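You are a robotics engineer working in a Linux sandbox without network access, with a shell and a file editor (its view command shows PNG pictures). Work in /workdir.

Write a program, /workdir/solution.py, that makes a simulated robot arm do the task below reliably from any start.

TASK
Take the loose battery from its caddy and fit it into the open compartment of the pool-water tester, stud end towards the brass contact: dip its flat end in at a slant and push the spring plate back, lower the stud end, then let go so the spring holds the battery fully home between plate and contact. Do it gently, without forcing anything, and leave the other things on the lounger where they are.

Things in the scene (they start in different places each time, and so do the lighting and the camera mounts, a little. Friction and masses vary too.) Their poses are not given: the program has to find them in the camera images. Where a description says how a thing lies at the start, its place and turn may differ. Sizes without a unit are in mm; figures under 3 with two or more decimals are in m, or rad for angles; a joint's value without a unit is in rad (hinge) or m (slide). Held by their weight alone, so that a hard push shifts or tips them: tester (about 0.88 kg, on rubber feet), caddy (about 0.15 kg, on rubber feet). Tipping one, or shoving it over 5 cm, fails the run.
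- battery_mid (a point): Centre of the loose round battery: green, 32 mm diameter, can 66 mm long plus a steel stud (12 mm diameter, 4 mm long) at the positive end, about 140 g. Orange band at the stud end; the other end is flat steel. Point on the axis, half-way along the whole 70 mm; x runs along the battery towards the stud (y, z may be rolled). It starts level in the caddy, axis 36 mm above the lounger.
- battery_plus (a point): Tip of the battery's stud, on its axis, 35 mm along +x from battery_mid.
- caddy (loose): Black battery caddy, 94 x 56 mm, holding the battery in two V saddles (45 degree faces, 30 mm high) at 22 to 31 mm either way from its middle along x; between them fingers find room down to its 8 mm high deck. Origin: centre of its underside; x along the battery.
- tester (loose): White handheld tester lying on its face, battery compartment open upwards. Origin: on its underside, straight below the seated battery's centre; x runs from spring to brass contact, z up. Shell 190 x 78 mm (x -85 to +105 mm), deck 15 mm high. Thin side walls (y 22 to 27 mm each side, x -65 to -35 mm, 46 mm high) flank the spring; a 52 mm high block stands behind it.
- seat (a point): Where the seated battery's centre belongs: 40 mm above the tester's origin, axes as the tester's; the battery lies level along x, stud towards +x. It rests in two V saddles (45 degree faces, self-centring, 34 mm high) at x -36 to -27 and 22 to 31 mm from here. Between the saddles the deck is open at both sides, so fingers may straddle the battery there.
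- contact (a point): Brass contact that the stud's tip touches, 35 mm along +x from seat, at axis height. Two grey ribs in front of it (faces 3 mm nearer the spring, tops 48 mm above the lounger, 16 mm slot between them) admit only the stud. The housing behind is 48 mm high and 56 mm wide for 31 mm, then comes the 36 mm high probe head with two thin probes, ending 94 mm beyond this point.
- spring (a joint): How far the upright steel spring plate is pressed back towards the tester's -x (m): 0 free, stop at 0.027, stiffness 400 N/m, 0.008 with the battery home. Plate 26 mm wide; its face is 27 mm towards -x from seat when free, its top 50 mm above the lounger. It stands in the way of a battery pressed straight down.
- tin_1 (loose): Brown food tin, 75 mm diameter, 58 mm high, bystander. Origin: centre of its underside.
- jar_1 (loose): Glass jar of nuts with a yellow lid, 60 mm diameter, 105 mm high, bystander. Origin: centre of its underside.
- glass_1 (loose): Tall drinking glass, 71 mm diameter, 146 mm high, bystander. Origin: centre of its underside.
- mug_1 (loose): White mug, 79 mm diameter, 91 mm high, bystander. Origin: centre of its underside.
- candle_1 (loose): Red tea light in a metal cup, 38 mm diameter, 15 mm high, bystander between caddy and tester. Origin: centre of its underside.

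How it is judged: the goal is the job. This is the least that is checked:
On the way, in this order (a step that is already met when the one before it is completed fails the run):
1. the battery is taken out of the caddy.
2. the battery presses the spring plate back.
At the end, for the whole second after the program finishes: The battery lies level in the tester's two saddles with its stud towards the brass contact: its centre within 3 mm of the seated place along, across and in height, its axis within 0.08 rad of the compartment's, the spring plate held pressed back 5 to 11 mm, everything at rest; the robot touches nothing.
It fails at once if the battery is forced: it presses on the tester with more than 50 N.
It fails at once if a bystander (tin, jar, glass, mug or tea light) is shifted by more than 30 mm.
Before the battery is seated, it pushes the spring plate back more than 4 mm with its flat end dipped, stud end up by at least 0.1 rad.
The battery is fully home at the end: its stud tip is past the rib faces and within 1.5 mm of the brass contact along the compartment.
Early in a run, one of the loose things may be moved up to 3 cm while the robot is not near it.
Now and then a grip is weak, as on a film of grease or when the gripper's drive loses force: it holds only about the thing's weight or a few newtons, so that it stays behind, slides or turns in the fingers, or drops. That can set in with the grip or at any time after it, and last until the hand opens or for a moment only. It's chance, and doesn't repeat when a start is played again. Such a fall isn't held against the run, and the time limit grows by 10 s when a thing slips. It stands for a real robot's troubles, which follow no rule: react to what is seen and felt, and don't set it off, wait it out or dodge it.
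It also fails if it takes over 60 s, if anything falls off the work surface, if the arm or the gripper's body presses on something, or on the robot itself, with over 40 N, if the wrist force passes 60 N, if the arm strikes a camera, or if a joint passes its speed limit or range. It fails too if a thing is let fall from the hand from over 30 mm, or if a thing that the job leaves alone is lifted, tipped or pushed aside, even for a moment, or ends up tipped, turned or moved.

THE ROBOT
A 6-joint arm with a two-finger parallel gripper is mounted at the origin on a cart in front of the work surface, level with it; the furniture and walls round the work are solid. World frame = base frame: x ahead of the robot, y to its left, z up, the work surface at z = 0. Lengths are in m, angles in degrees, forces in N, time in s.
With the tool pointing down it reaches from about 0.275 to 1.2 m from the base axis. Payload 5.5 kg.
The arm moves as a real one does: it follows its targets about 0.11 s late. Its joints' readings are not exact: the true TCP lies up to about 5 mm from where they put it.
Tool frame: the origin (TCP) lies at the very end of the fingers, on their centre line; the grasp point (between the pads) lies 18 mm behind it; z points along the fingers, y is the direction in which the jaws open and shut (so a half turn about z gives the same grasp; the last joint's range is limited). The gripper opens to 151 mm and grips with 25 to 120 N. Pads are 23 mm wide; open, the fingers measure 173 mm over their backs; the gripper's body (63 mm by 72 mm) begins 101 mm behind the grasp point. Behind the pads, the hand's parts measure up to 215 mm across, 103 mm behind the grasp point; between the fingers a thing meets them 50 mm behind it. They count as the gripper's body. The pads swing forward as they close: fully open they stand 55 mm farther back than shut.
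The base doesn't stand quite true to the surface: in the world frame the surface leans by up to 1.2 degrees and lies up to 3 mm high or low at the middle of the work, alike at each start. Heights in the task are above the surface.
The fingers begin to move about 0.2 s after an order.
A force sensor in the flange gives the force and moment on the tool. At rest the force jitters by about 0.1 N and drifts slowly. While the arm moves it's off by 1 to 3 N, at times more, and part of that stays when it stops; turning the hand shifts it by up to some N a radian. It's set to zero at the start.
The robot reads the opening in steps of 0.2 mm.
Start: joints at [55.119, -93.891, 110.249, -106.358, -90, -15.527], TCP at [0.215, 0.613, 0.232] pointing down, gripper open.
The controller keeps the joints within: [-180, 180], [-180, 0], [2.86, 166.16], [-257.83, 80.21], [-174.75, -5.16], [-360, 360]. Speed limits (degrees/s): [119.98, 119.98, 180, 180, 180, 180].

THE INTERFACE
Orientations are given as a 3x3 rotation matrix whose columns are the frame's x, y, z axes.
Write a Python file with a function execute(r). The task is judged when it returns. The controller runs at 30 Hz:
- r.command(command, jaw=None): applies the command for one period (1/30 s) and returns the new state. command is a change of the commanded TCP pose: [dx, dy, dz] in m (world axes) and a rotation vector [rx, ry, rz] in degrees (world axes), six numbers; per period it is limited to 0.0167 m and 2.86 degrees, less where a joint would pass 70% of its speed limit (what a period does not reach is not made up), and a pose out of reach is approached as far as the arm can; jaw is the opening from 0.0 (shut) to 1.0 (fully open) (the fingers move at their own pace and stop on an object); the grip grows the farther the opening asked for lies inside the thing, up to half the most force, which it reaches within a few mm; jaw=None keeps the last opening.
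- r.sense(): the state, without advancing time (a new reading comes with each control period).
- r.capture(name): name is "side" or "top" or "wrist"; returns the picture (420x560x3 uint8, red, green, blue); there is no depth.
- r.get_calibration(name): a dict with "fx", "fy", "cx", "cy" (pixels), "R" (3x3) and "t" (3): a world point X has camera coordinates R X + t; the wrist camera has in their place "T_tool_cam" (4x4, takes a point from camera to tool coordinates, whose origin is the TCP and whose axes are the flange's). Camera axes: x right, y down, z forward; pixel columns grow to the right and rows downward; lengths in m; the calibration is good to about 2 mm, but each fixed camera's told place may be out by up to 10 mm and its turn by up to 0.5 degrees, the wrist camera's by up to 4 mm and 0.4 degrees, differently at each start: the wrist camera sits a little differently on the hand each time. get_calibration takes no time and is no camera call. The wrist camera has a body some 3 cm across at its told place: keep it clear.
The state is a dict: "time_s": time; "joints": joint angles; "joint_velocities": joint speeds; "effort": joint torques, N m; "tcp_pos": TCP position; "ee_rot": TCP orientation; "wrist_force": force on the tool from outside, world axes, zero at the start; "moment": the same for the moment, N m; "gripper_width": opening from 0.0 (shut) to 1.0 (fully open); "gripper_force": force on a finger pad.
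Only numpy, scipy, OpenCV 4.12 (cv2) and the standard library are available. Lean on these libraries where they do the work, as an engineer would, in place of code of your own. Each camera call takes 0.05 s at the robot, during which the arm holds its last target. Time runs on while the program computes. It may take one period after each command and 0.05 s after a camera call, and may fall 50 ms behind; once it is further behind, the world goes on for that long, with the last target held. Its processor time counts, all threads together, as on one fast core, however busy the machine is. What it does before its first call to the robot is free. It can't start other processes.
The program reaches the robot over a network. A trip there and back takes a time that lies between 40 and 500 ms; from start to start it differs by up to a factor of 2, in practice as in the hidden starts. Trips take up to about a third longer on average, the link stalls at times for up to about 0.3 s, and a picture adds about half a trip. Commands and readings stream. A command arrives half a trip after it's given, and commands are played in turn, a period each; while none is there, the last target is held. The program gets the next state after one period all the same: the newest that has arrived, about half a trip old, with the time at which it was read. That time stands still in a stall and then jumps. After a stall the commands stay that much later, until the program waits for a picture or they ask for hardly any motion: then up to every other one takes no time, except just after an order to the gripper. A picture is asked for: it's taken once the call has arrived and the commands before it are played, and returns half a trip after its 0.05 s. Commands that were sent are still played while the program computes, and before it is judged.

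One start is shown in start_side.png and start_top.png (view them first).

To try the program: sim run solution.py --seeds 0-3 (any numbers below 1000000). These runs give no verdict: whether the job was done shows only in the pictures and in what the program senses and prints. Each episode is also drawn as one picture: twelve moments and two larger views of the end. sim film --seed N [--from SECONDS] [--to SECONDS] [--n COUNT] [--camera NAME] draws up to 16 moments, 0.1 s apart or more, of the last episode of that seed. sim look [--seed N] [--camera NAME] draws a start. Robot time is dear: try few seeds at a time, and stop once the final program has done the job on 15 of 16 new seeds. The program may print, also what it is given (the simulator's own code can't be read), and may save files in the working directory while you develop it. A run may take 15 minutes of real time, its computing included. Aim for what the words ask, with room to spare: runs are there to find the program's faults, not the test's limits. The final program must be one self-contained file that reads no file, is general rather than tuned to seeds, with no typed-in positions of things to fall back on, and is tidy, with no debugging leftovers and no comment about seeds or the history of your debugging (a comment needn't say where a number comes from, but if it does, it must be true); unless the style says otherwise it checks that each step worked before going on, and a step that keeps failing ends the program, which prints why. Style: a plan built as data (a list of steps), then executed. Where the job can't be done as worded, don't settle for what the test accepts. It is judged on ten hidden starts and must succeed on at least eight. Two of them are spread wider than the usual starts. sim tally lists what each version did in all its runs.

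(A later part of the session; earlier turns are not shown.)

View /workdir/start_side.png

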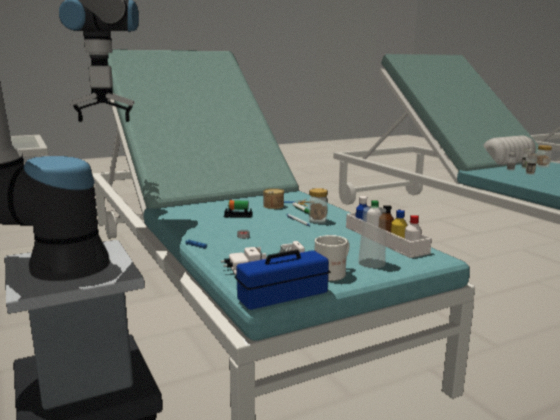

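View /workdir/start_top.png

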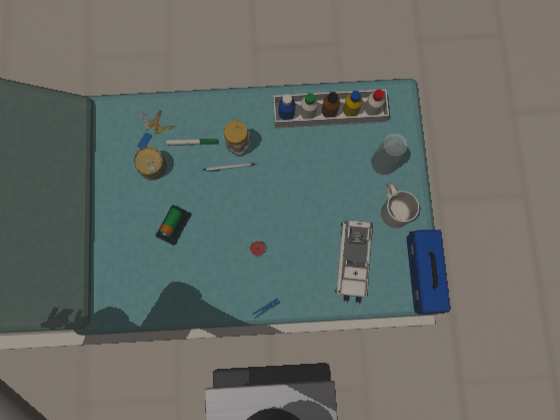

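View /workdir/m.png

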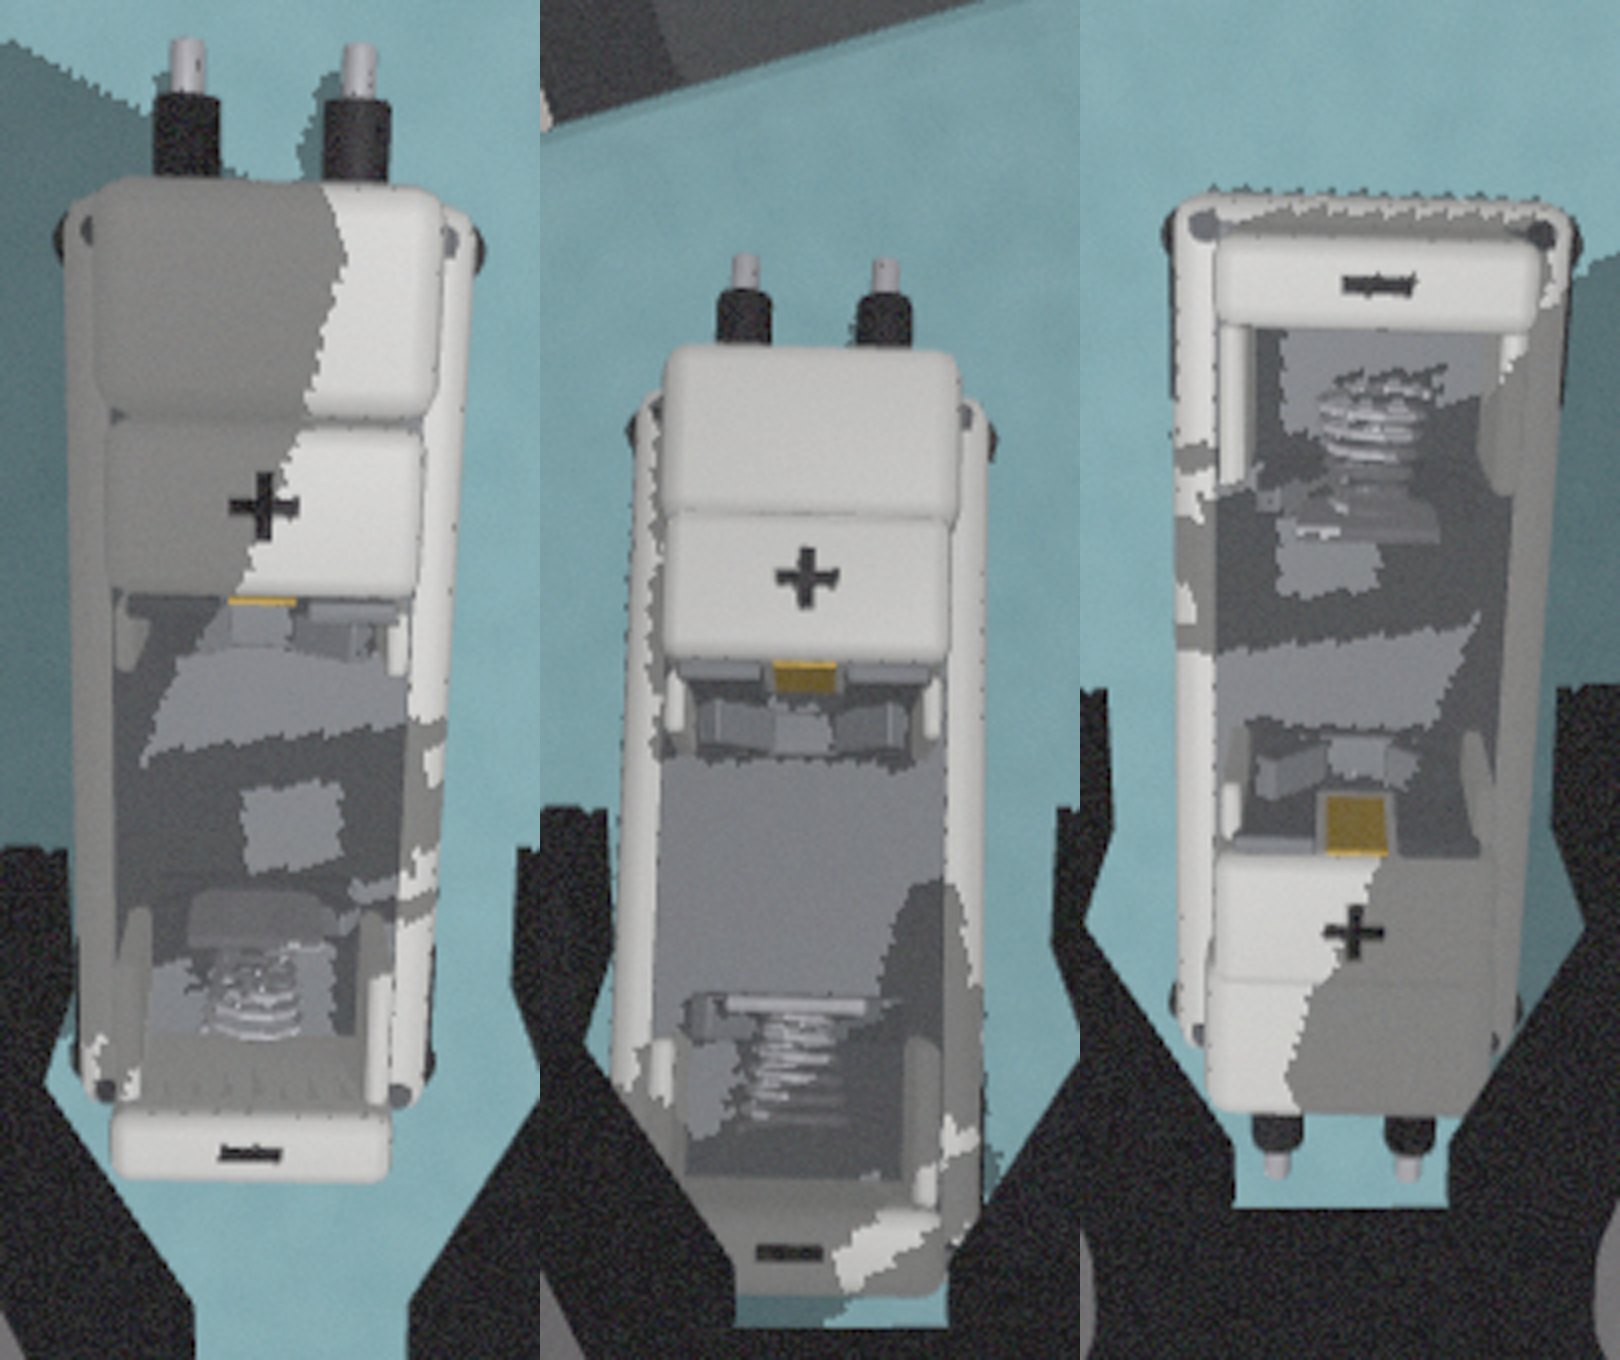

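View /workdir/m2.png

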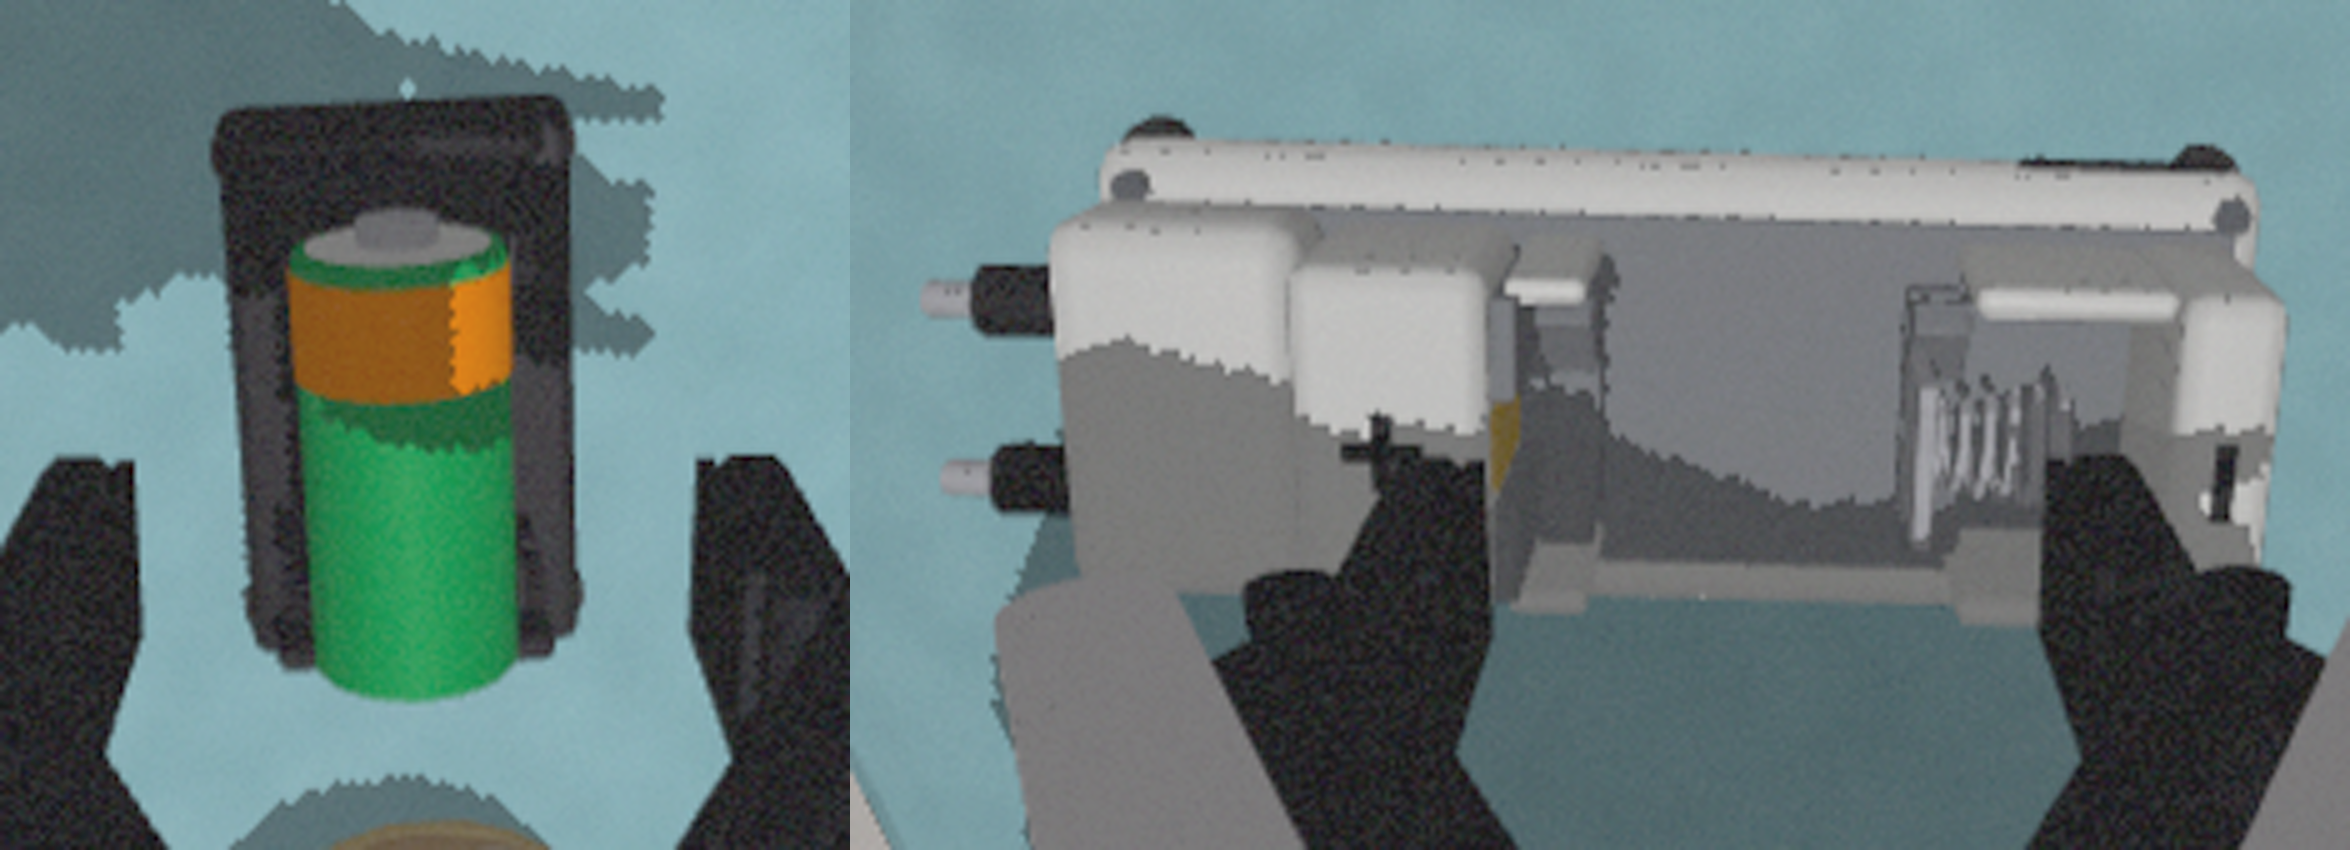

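```bash
cd /workdir; cat > e2.py <<'E'
import numpy as np, pickle, hashlib
def execute(r):
    d={}
    for n in ('top','wrist'): d[n]=(r.capture(n),r.get_calibration(n))
    d['s']=r.sense()
    c=d['wrist'][1]
    print(d['s']['time_s'],round(c['fx'],2),round(c['cx'],2),round(c['cy'],2),c['T_tool_cam'][:3].round(4).ravel().tolist())
    pickle.dump(d,open('d/s_%s.pkl'%hashlib.md5(d['top'][0].tobytes()).hexdigest()[:6],'wb'))
E
sim run e2.py --seeds 0-15 | grep -A1 printed | grep -v -e printed -e '^--'; python3 -c "
import cv2,numpy as np,glob,pickle,os
D=[pickle.load(open(f,'rb')) for f in sorted(glob.glob('d/s_*'),key=os.path.getmtime)]
cv2.imwrite('m.png',np.vstack([np.hstack([d['top'][0][60:360,60:500,::-1] for d in D[i:i+4]]) for i in range(0,16,4)]))
z=lambda a,k:cv2.resize(a,None,fx=k,fy=k,interpolation=cv2.INTER_CUBIC)
cv2.imwrite('m2.png',np.vstack([np.hstack([z(np.hstack([d['wrist'][0][235:320,85:150,::-1],d['wrist'][0][235:320,415:480,::-1]]),3) for d in D[i:i+4]]) for i in range(0,16,4)]))
"
```

View /workdir/m.png

View /workdir/m2.png

```text
    0.375 374.29 282.56 214.23 [0.001, -0.9498, -0.3129, 0.0853, 1.0, 0.0011, -0.0, 0.0, 0.0004, -0.3129, 0.9498, -0.224]
    0.375 374.29 282.56 214.23 [0.001, -0.9498, -0.3129, 0.0853, 1.0, 0.0011, -0.0, 0.0, 0.0004, -0.3129, 0.9498, -0.224]
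    0.4167 374.29 282.56 214.23 [0.001, -0.9498, -0.3129, 0.0853, 1.0, 0.0011, -0.0, 0.0, 0.0004, -0.3129, 0.9498, -0.224]
    0.4083 374.29 282.56 214.23 [0.001, -0.9498, -0.3129, 0.0853, 1.0, 0.0011, -0.0, 0.0, 0.0004, -0.3129, 0.9498, -0.224]
    0.35 374.29 282.56 214.23 [0.001, -0.9498, -0.3129, 0.0853, 1.0, 0.0011, -0.0, 0.0, 0.0004, -0.3129, 0.9498, -0.224]
    0.5167 374.29 282.56 214.23 [0.001, -0.9498, -0.3129, 0.0853, 1.0, 0.0011, -0.0, 0.0, 0.0004, -0.3129, 0.9498, -0.224]
    0.5083 374.29 282.56 214.23 [0.001, -0.9498, -0.3129, 0.0853, 1.0, 0.0011, -0.0, 0.0, 0.0004, -0.3129, 0.9498, -0.224]
    0.475 374.29 282.56 214.23 [0.001, -0.9498, -0.3129, 0.0853, 1.0, 0.0011, -0.0, 0.0, 0.0004, -0.3129, 0.9498, -0.224]
    0.4833 374.29 282.56 214.23 [0.001, -0.9498, -0.3129, 0.0853, 1.0, 0.0011, -0.0, 0.0, 0.0004, -0.3129, 0.9498, -0.224]
    0.3083 374.29 282.56 214.23 [0.001, -0.9498, -0.3129, 0.0853, 1.0, 0.0011, -0.0, 0.0, 0.0004, -0.3129, 0.9498, -0.224]
    0.4917 374.29 282.56 214.23 [0.001, -0.9498, -0.3129, 0.0853, 1.0, 0.0011, -0.0, 0.0, 0.0004, -0.3129, 0.9498, -0.224]
    0.3417 374.29 282.56 214.23 [0.001, -0.9498, -0.3129, 0.0853, 1.0, 0.0011, -0.0, 0.0, 0.0004, -0.3129, 0.9498, -0.224]
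    0.325 374.29 282.56 214.23 [0.001, -0.9498, -0.3129, 0.0853, 1.0, 0.0011, -0.0, 0.0, 0.0004, -0.3129, 0.9498, -0.224]
    0.3333 374.29 282.56 214.23 [0.001, -0.9498, -0.3129, 0.0853, 1.0, 0.0011, -0.0, 0.0, 0.0004, -0.3129, 0.9498, -0.224]
    0.425 374.29 282.56 214.23 [0.001, -0.9498, -0.3129, 0.0853, 1.0, 0.0011, -0.0, 0.0, 0.0004, -0.3129, 0.9498, -0.224]
    0.325 374.29 282.56 214.23 [0.001, -0.9498, -0.3129, 0.0853, 1.0, 0.0011, -0.0, 0.0, 0.0004, -0.3129, 0.9498, -0.224]
```

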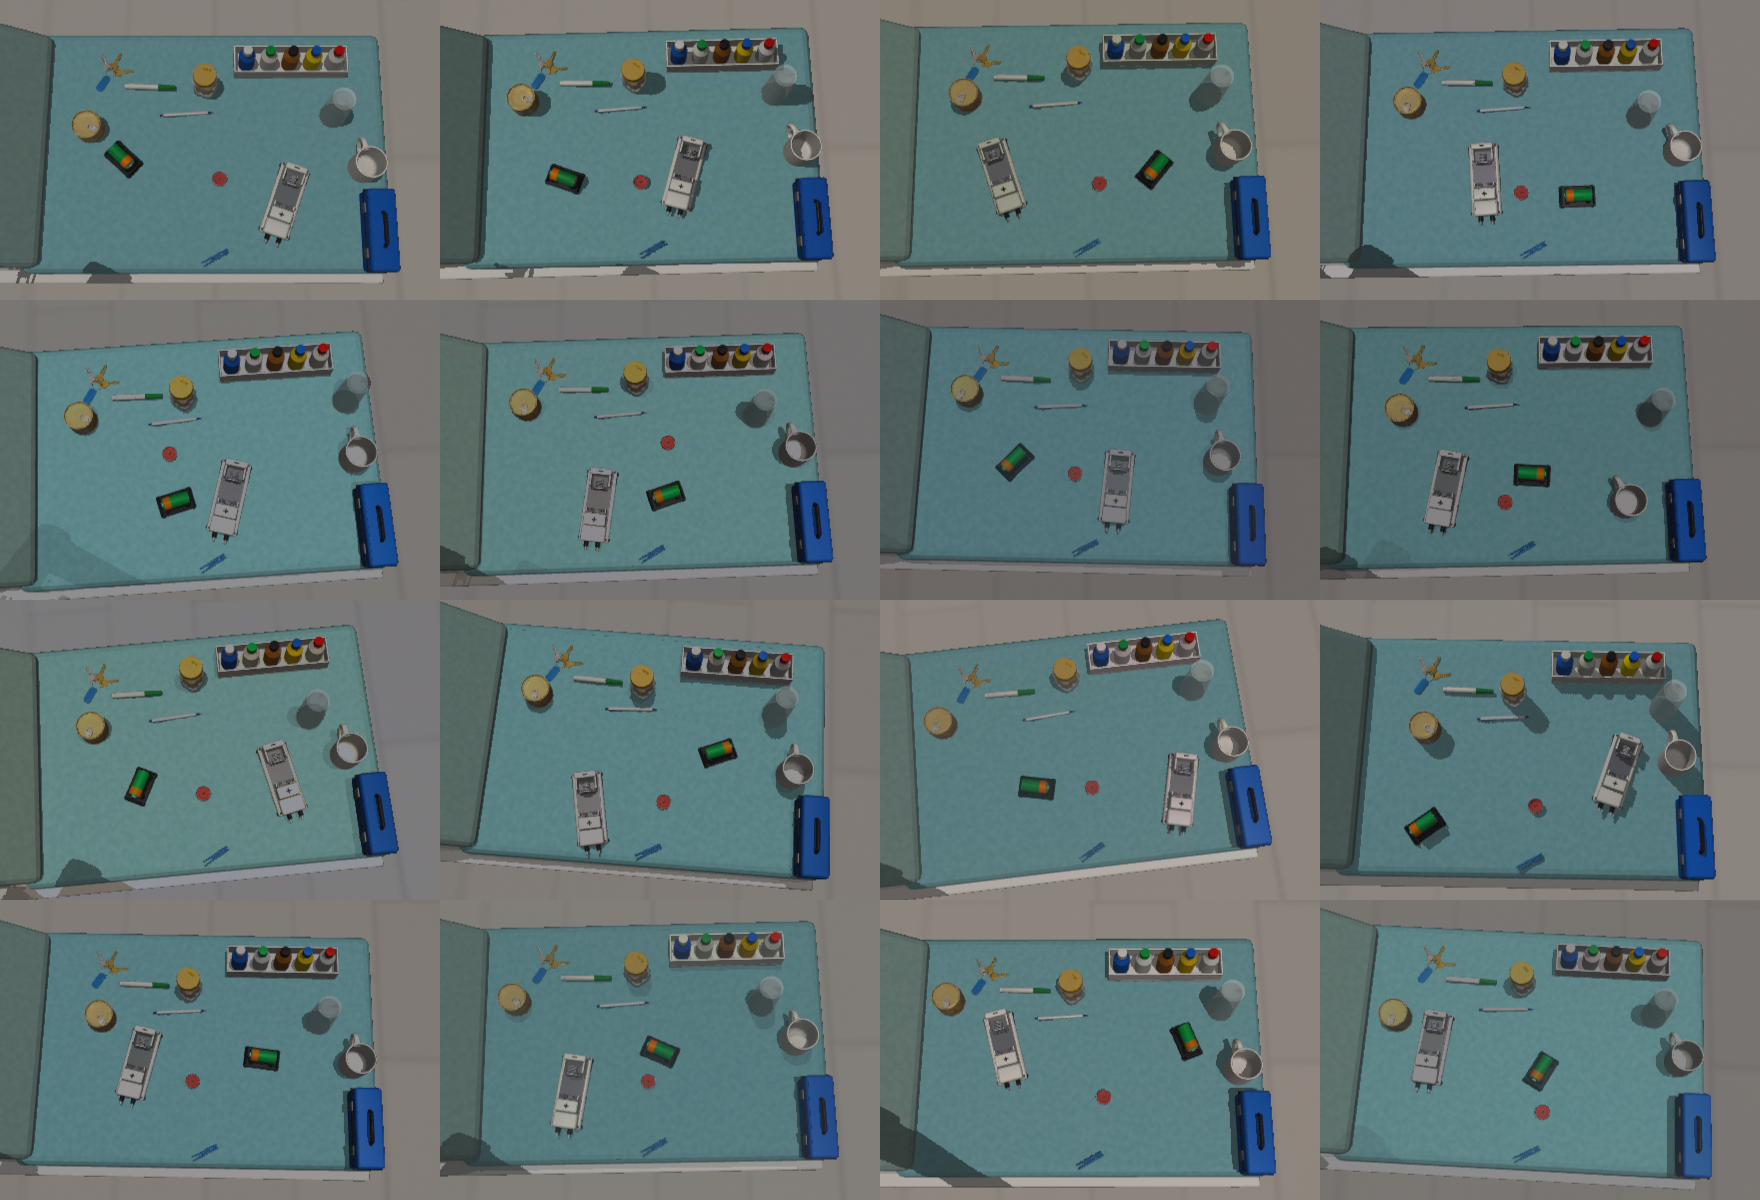

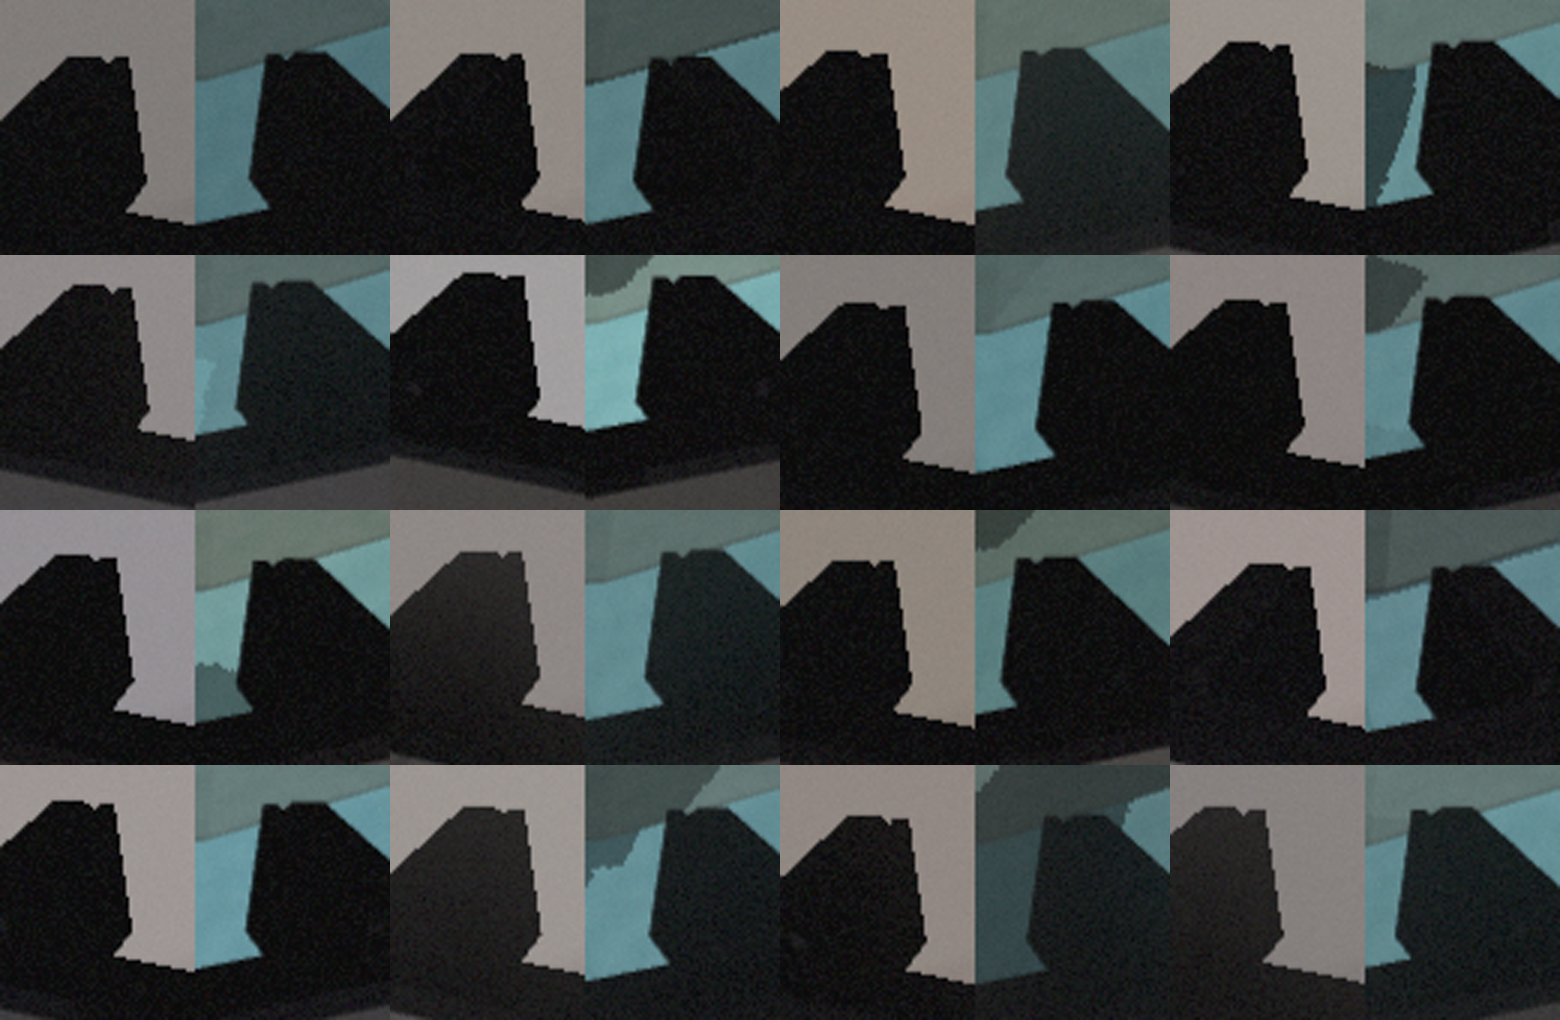

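```bash
cd /workdir; cat > p1.py <<'E'
"""Fit the loose battery into the pool-water tester.

The top camera finds things roughly. The wrist camera then measures the held
battery and the tester in one picture, so that errors of the arm and of the
camera's mount cancel. The last millimetres are made by touch.
"""
from collections import Counter, namedtuple

import cv2
import numpy as np
from scipy.optimize import least_squares
from scipy.spatial.transform import Rotation

cv2.setNumThreads(1)

MM = 1e-3
X, Y, Z = np.eye(3)

# Battery, along its axis from its middle.
RADIUS = 16 * MM
HALF_LENGTH = 35 * MM
BAND = (13.0 * MM, 28.0 * MM)
BALANCE = -2 * MM
CADDY_AXIS_HEIGHT = 36 * MM

# Tester, in its own frame.
SEAT_HEIGHT = 40 * MM
PLATE_X, PLATE_TOP = -27 * MM, 50 * MM
PLUS_MARK = np.array([50.5, 0, 48.3]) * MM
MINUS_MARK = np.array([-72.0, 0, 52.3]) * MM

# Hand, in the tool frame.
STROKE = 151 * MM
GRASP_POINT = np.array([0, 0, -18.0]) * MM
PAD_HALF_WIDTH = 11.5 * MM
OPEN_TIP = np.array([0.0, 75.5, -55.0]) * MM


class StepFailed(Exception):
    """A step's check showed that it has not worked."""


# ------------------------------------------------------------------ geometry

def unit(v):
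    return v / np.linalg.norm(v, axis=-1, keepdims=True)


def angle_between(a, b):
    return np.degrees(np.arccos(np.clip(a @ b, -1, 1)))


def turn(axis, degrees):
    return Rotation.from_rotvec(axis * degrees, degrees=True).as_matrix()


def heading(v):
    return np.degrees(np.arctan2(v[1], v[0]))


def frame(x, y):
    """Axes with the given x, and y as near to the given one as can be."""
    z = unit(np.cross(x, y))
    return np.column_stack([unit(x), np.cross(z, unit(x)), z])


class Pose(namedtuple("Pose", "p R")):
    def point(self, local):
        return self.p + local @ self.R.T

    def local(self, point):
        return (point - self.p) @ self.R

    def shifted(self, offset):
        return Pose(self.p + offset, self.R)


class Battery(namedtuple("Battery", "mid axis")):
    def out_of(self, pose):
        return Battery(pose.point(self.mid), pose.R @ self.axis)

    def seen_from(self, pose):
        return Battery(pose.local(self.mid), self.axis @ pose.R)


class View:
    """A picture together with the camera that took it."""

    def __init__(self, image, calibration, camera):
        self.image = image.astype(np.float32)
        self.focal = np.array([calibration["fx"], calibration["fy"]])
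        self.centre = np.array([calibration["cx"], calibration["cy"]])
        self.camera = camera

    def project(self, points):
        q = self.camera.local(points)
        return q[..., :2] / q[..., 2:] * self.focal + self.centre

    def at_height(self, pixel, z):
        ray = self.camera.R @ np.append((pixel - self.centre) / self.focal, 1)
        return self.camera.p + ray * (z - self.camera.p[2]) / ray[2]

    def sample(self, channel, pixels):
        pixels = pixels.astype(np.float32)
        return cv2.remap(channel, pixels[..., 0], pixels[..., 1], cv2.INTER_LINEAR)


def ground_grid(centre, half_size, step, z):
    """World points of a level square grid; columns run along x, rows along y."""
    n = round(half_size / step)
    x, y = np.meshgrid(*[np.arange(-n, n + 1) * step] * 2)
    return np.dstack([x + centre[0], y + centre[1], np.full_like(x, z)])


# ---------------------------------------------------------------- perception

def find_edges(view, linear, normalised, pixels, normals, reach, least):
    """Where a channel falls off along each normal: (pixels, found).

    The normalised channel, blind to shadows, picks the edge; the linear one
    places it to a fraction of a pixel.
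    """
    steps = np.arange(-reach - 2, reach + 2.1, 0.5)
    lines = pixels[:, None] + steps[:, None] * normals[:, None]
    profile = view.sample(normalised, lines)
    drop = profile[:, :-8] - profile[:, 8:] + profile[:, 2:-6] - profile[:, 6:-2]
    best = np.argmax(drop * (1 - 0.3 * (steps[4:-4] / reach) ** 2), axis=1)
    window = best[:, None] + np.arange(9)
    fall = np.maximum(-np.diff(np.take_along_axis(view.sample(linear, lines), window, 1)), 0) ** 2
    middles = steps[window[:, :-1]] + 0.25
    offset = (fall * middles).sum(1) / (fall.sum(1) + 1e-9)
    found = (drop[np.arange(len(best)), best] > 2 * least) & (fall.sum(1) > 0)
    return pixels + offset[:, None] * normals, found


def edge_normals(view, points, along, outward):
    """Pixels of edge points, and unit normals pointing to the outward side."""
    pixels = view.project(points)
    tangent = unit(view.project(points + 0.1 * MM * along) - pixels)
    normals = tangent[:, ::-1] * [1, -1]
    side = ((view.project(points + 0.1 * MM * outward) - pixels) * normals).sum(1)
    return pixels, normals * np.sign(side)[:, None]


def camera_shift(view):
    """Error of the wrist camera's told place, from the tips of the open fingers.

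    The view must be in the tool frame.
    """
    points, along, inward = [], [], []
    for side in (1, -1):
        tip = OPEN_TIP * [1, side, 1]
        for x in np.linspace(-8, 9, 14) * MM:
            points.append(tip + x * X), along.append(X), inward.append(-side * Y)
        for y in np.linspace(5, 8, 7) * MM:
            points.append(tip + PAD_HALF_WIDTH * X + side * y * Y), along.append(Y), inward.append(X)
    points, along, inward = map(np.array, (points, along, inward))
    grey = cv2.GaussianBlur(view.image.mean(2), (0, 0), 0.6)
    shift = np.zeros(3)
    for reach in (14, 6, 3):
        pixels, normals = edge_normals(view, points - shift, along, inward)
        edges, found = find_edges(view, -grey, -np.log(grey + 20), pixels, normals, reach, 0.15)
        fit = least_squares(
            lambda s: np.append(((view.project(points - s * MM) - edges) * normals).sum(1)[found], s / 20),
            shift / MM, loss="soft_l1", f_scale=0.5)
        shift = fit.x * MM
    if (np.abs(fit.fun[:-3]) < 1).sum() < 0.7 * len(points):
        raise StepFailed("the fingertips are not clear in the wrist picture")
    return shift


def battery_channels(view):
    """(linear, normalised) pairs for battery-against-anything and orange-against-green."""
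    r, g, b = cv2.split(cv2.GaussianBlur(view.image, (0, 0), 0.6))
    return (g - b, (g - b) / (g + b + 30)), (r - g, (r - g) / (r + g + 30))


def spot_battery(view, height):
    """Rough pose from a green patch with an orange one at its end; None if there is none."""
    (_, paint), (_, orange) = battery_channels(view)
    patches = []
    for mask, length in (((paint > 0.13) & (orange < -0.17), 48 * MM), ((paint > 0.13) & (orange > 0.13), 15 * MM)):
        _, _, stats, centres = cv2.connectedComponentsWithStats(mask.astype(np.uint8))
        patches.append([])
        for area, pixel in zip(stats[1:, cv2.CC_STAT_AREA], centres[1:]):
            if area > 12:
                point = view.at_height(pixel, height + RADIUS / 2)
                scale = view.camera.local(point)[2] / view.focal[0]
                share = area * scale ** 2 / (2 * RADIUS * length)
                if 0.3 < share < 2:
                    patches[-1].append((point, abs(np.log(share))))
    pairs = [(g_miss + o_miss + abs(np.linalg.norm(o - g) / MM - 32) / 10, g, o)
             for g, g_miss in patches[0] for o, o_miss in patches[1]
             if 18 * MM < np.linalg.norm(o - g) < 45 * MM]
    if not pairs:
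        return None
    _, green, band = min(pairs, key=lambda pair: pair[0])
    axis = unit(band - green)
    return Battery((green + band) / 2 - 4.5 * MM * axis - RADIUS / 2 * Z, axis)


def battery_outline(battery, eye):
    """Edges seen from eye: points, their directions, the falling side, and the channel."""
    mid, axis = battery
    offset = eye - mid - axis * ((eye - mid) @ axis)
    up, side = unit(offset), unit(np.cross(axis, offset))
    graze = RADIUS / np.linalg.norm(offset)
    stations = np.linspace(-31, 27, 24)[:, None] * MM
    parts = []
    for sign in (1, -1):
        normal = graze * up + sign * np.sqrt(1 - graze ** 2) * side
        parts.append((mid + stations * axis + RADIUS * normal, axis, normal, 0))
    arc = np.radians(np.linspace(-62, 62, 21))[:, None]
    radial, tangent = np.cos(arc) * up + np.sin(arc) * side, np.cos(arc) * side - np.sin(arc) * up
    for x, radius, falling, channel in ((0.5 * MM - HALF_LENGTH, RADIUS - 0.5 * MM, -axis, 0),
                                        (BAND[0], RADIUS, -axis, 1), (BAND[1], RADIUS, axis, 1)):
        parts.append((mid + x * axis + radius * radial, tangent, falling, channel))
    points, along, falling = (np.vstack([np.broadcast_to(part[i], part[0].shape) for part in parts])
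                              for i in range(3))
    return points, along, falling, np.concatenate([[part[3]] * len(part[0]) for part in parts])


def fit_battery(view, guess, height_doubt=20 * MM, slant_doubt=20.0):
    """Refine a pose on the battery's outline and band; None if the picture doesn't bear it out."""
    channels = battery_channels(view)
    axes = frame(guess.axis, np.cross(view.camera.p - guess.mid, guess.axis))
    level = unit(np.cross(Z, guess.axis))

    def battery(q):
        return Battery(guess.mid + q[:3] * MM, unit(guess.axis + axes[:, 1:] @ np.radians(q[3:])))

    def misfit(q):
        b = battery(q)
        off = ((view.project(battery_outline(b, view.camera.p)[0]) - edges) * normals).sum(1)
        slant = np.degrees(b.axis @ np.cross(guess.axis, level))
        return np.append(off[found], [q[2] * MM / height_doubt, slant / slant_doubt])

    q = np.zeros(5)
    for reach in (12, 6, 3):
        points, along, falling, channel = battery_outline(battery(q), view.camera.p)
        pixels, normals = edge_normals(view, points, along, falling)
        edges, found = np.zeros_like(pixels), np.zeros(len(pixels), bool)
        for i, pair in enumerate(channels):
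            own = channel == i
            edges[own], found[own] = find_edges(view, *pair, pixels[own], normals[own], reach, 0.07)
        fit = least_squares(misfit, q, loss="soft_l1", f_scale=reach / 8, max_nfev=6, xtol=1e-3)
        q = fit.x
    return battery(q) if (np.abs(fit.fun[:-2]) < 1).sum() > 0.55 * len(found) else None


def tester_templates(step):
    """The tester from above: shell against lounger, and white parts against the grey deck."""
    x, y = (ground_grid((0, 0), 125 * MM, step, 0)[..., i] / MM for i in (0, 1))
    shell = (x > -85) & (x < 105) & (abs(y) < 39)
    margin = (x > -97) & (x < 117) & (abs(y) < 51) & ~shell
    deck = (x > -62) & (x < 33) & (abs(y) < 26)
    head = (x > 37) & (x < 100) & (abs(y) < 28)
    return (np.float32(shell / shell.sum() - margin / margin.sum()) / 2,
            np.float32(head / head.sum() - deck / deck.sum()))


def spot_tester(view, centre, reach, headings, rows=None):
    """Rough pose by template matching on a plan view; only the top rows are used, if given."""
    step = 3 * MM
    r, g, b = cv2.split(cv2.GaussianBlur(view.image, (0, 0), 1))
    total = r + g + b + 30
    colour = (np.maximum(np.maximum(r, g), b) - np.minimum(np.minimum(r, g), b)) / total
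    teal = np.clip(((np.minimum(g, b) - r) / total - 0.02) / 0.04, 0, 1)
    neutral = np.where(colour < 0.09, 1 - 2 * teal, -1).astype(np.float32)
    bright = np.log(total)
    if rows:
        neutral[rows:] = 0
    grid = ground_grid(centre, reach + 125 * MM, step, 20 * MM)
    plans = [view.sample(channel, view.project(grid)) for channel in (neutral, bright)]
    shape, shading = tester_templates(step)
    half = len(shape) // 2

    def turned(template, angle):
        return cv2.warpAffine(template, cv2.getRotationMatrix2D((half, half), -float(angle), 1), shape.shape)

    def match(angle):
        score = cv2.matchTemplate(plans[0], turned(shape, angle), cv2.TM_CCORR)
        if not rows:
            score += 0.2 * np.clip(cv2.matchTemplate(plans[1], turned(shading, angle), cv2.TM_CCORR), -0.5, 0.5)
        _, peak, _, (column, row) = cv2.minMaxLoc(score)
        return peak, angle, row, column

    rough = max(map(match, headings))[1]
    score, angle, row, column = max(map(match, rough + np.arange(-4, 5, 2)))
    DBG.append(score)
    if score < (0.2 if rows else 0.5):
        raise StepFailed("the tester is not to be seen")
    return Pose(grid[row + half, column + half] * [1, 1, 0], turn(Z, angle))


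def find_mark(view, tester, mark, reach):
    """Pixel of the tester's black plus or minus sign, sought near its expected place; or None."""
    step = 0.4 * MM
    grid = tester.point(mark + ground_grid((0, 0), reach + 12 * MM, step, 0))
    patch = view.sample(view.image.mean(2), view.project(grid))
    smooth = cv2.GaussianBlur(patch, (0, 0), 1.2)
    paper = cv2.morphologyEx(smooth, cv2.MORPH_CLOSE, cv2.getStructuringElement(cv2.MORPH_ELLIPSE, (17, 17)))
    ink = np.clip(1 - patch / (paper + 1), 0, 1)
    x, y = (ground_grid((0, 0), 8 * MM, step, 0)[..., i] / MM for i in (0, 1))
    sign = (abs(x) < 1.3) & (abs(y) < 6)
    if mark is PLUS_MARK:
        sign = sign | sign.T
    else:
        sign = sign[10:-10]
    template = cv2.GaussianBlur(np.float32(sign), (0, 0), 1.2)
    scores = cv2.matchTemplate(ink, template, cv2.TM_CCOEFF_NORMED)
    _, score, _, (column, row) = cv2.minMaxLoc(scores)
    DBG.append(score)
    if score < 0.7:
        return None
    box = np.s_[row:row + sign.shape[0], column:column + sign.shape[1]]
    near = cv2.dilate(np.uint8(sign), np.ones((5, 5)))
    weight = np.clip(ink[box] / np.percentile(ink[box][sign], 75) - 0.3, 0, 0.5) * near
    return view.project(np.tensordot(weight, grid[box], 2) / weight.sum())


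def fit_tester(guess, sightings):
    """Tester pose from sightings (view, mark, pixel) of its two signs; it stands nearly level."""
    def pose(q):
        return Pose(guess.p * [1, 1, 0] + q[:3] * MM, turn(Z, heading(guess.R[:, 0]) + q[3]) @ turn(Y, q[4]))

    def misfit(q):
        off = [view.project(pose(q).point(mark)) - pixel for view, mark, pixel in sightings]
        return np.append(np.ravel(off) / 0.3, [q[2] / 8, q[4] / 0.7])

    fit = least_squares(misfit, np.zeros(5))
    DBG.append(fit.fun.round(1))
    if np.abs(fit.fun).max() > 6:
        raise StepFailed("the tester's signs do not agree with its shape")
    return pose(fit.x)

DBG=[]
E
cat > t1.py <<'E'
from p1 import *
import glob,pickle,os,time
np.set_printoptions(precision=2,suppress=True)
D=[pickle.load(open(f,'rb')) for f in sorted(glob.glob('d/s_*'),key=os.path.getmtime)]
S=[];O=[]
for d in D:
    im,c=d['wrist']; T=c['T_tool_cam']
    try: s=camera_shift(View(im,c,Pose(T[:3,3],T[:3,:3])))*1e3;S.append(s)
    except StepFailed as e: s=e
    im,c=d['top']; v=View(im,c,Pose(-c['R'].T@c['t'],c['R'].T))
    t0=time.time(); b=spot_battery(v,.036); t1=time.time(); DBG.clear()
    t=spot_tester(v,(.6,0),.36,range(0,360,10)); t2=time.time()
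    print(s,b and b.mid*1e3,t.p*1e3,round(heading(t.R[:,0])),round(DBG[0],2),round(t1-t0,2),round(t2-t1,2))
    o=im[...,::-1].copy()
    if b: cv2.arrowedLine(o,*[tuple(v.project(b.mid+k*b.axis).round().astype(int)) for k in (-.035,.035)],(255,255,255))
    cv2.polylines(o,[v.project(t.point(np.array([[-85,39,15],[105,39,15],[130,0,15],[105,-39,15],[-85,-39,15]])*MM)).round().astype(np.int32)],True,(0,0,255))
    O.append(o[60:360,60:500])
print(np.mean(S,0),np.std(S,0))
cv2.imwrite('m.png',np.vstack([np.hstack(O[i:i+4]) for i in range(0,16,4)]))
E
python3 t1.py
```

View /workdir/m.png

```text
[ 0.86 -0.17  2.13] [595.66 239.97  36.  ] [ 492. -180.    0.] 160 0.94 0.03 0.28
[ 1.69 -0.07  0.48] [531.41 228.99  36.  ] [546. -90.   0.] 164 0.92 0.01 0.19
[0.19 3.53 1.58] [ 524.41 -165.69   36.  ] [525. 231.   0.] -162 0.9 0.01 0.18
[-1.61  0.77  2.55] [ 471.28 -124.45   36.  ] [528. 117.   0.] -176 0.92 0.01 0.19
[-1.96  0.77 -2.27] [485.44  85.32  36.  ] [498. -54.   0.] 162 0.95 0.02 0.25
[-4.04 -0.29 -0.94] [482.58 -41.76  36.  ] [474. 132.   0.] 170 0.93 0.01 0.22
[-1.32 -0.35  3.84] [552.82 187.93  36.  ] [504. -84.   0.] 176 0.91 0.02 0.19
[-1.07  1.73  1.9 ] [525.85 -26.99  36.  ] [504. 189.   0.] 170 0.94 0.01 0.2
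[-0.37  1.85  1.8 ] [532.21 173.29  36.  ] [ 525. -192.    0.] -168 0.85 0.01 0.21
[-1.5  -0.96  1.9 ] [ 616.33 -161.19   36.  ] [453. 165.   0.] -170 0.92 0.01 0.21
[ 1.24  3.47 -0.93] [516.69 131.15  36.  ] [ 474. -243.    0.] 166 0.9 0.01 0.19
[ 1.92 -0.83 -0.26] [407.6  264.65  36.  ] [ 567. -228.    0.] 162 0.91 0.01 0.2
[-2.85  1.24  3.39] [ 581.9  -140.43   36.  ] [576. 183.   0.] 168 0.94 0.01 0.19
[-1.52 -1.53  2.61] [588.66 -13.93  36.  ] [498. 210.   0.] 170 0.95 0.01 0.2
[ 0.35 -0.    1.61] [ 642.85 -239.84   36.  ] [633. 234.   0.] -166 0.89 0.01 0.19
[-1.9   4.52  3.38] [548.28 -20.64  36.  ] [603. 261.   0.] 174 0.91 0.01 0.19
[-0.74  0.86  1.42] [1.62 1.71 1.69]
```

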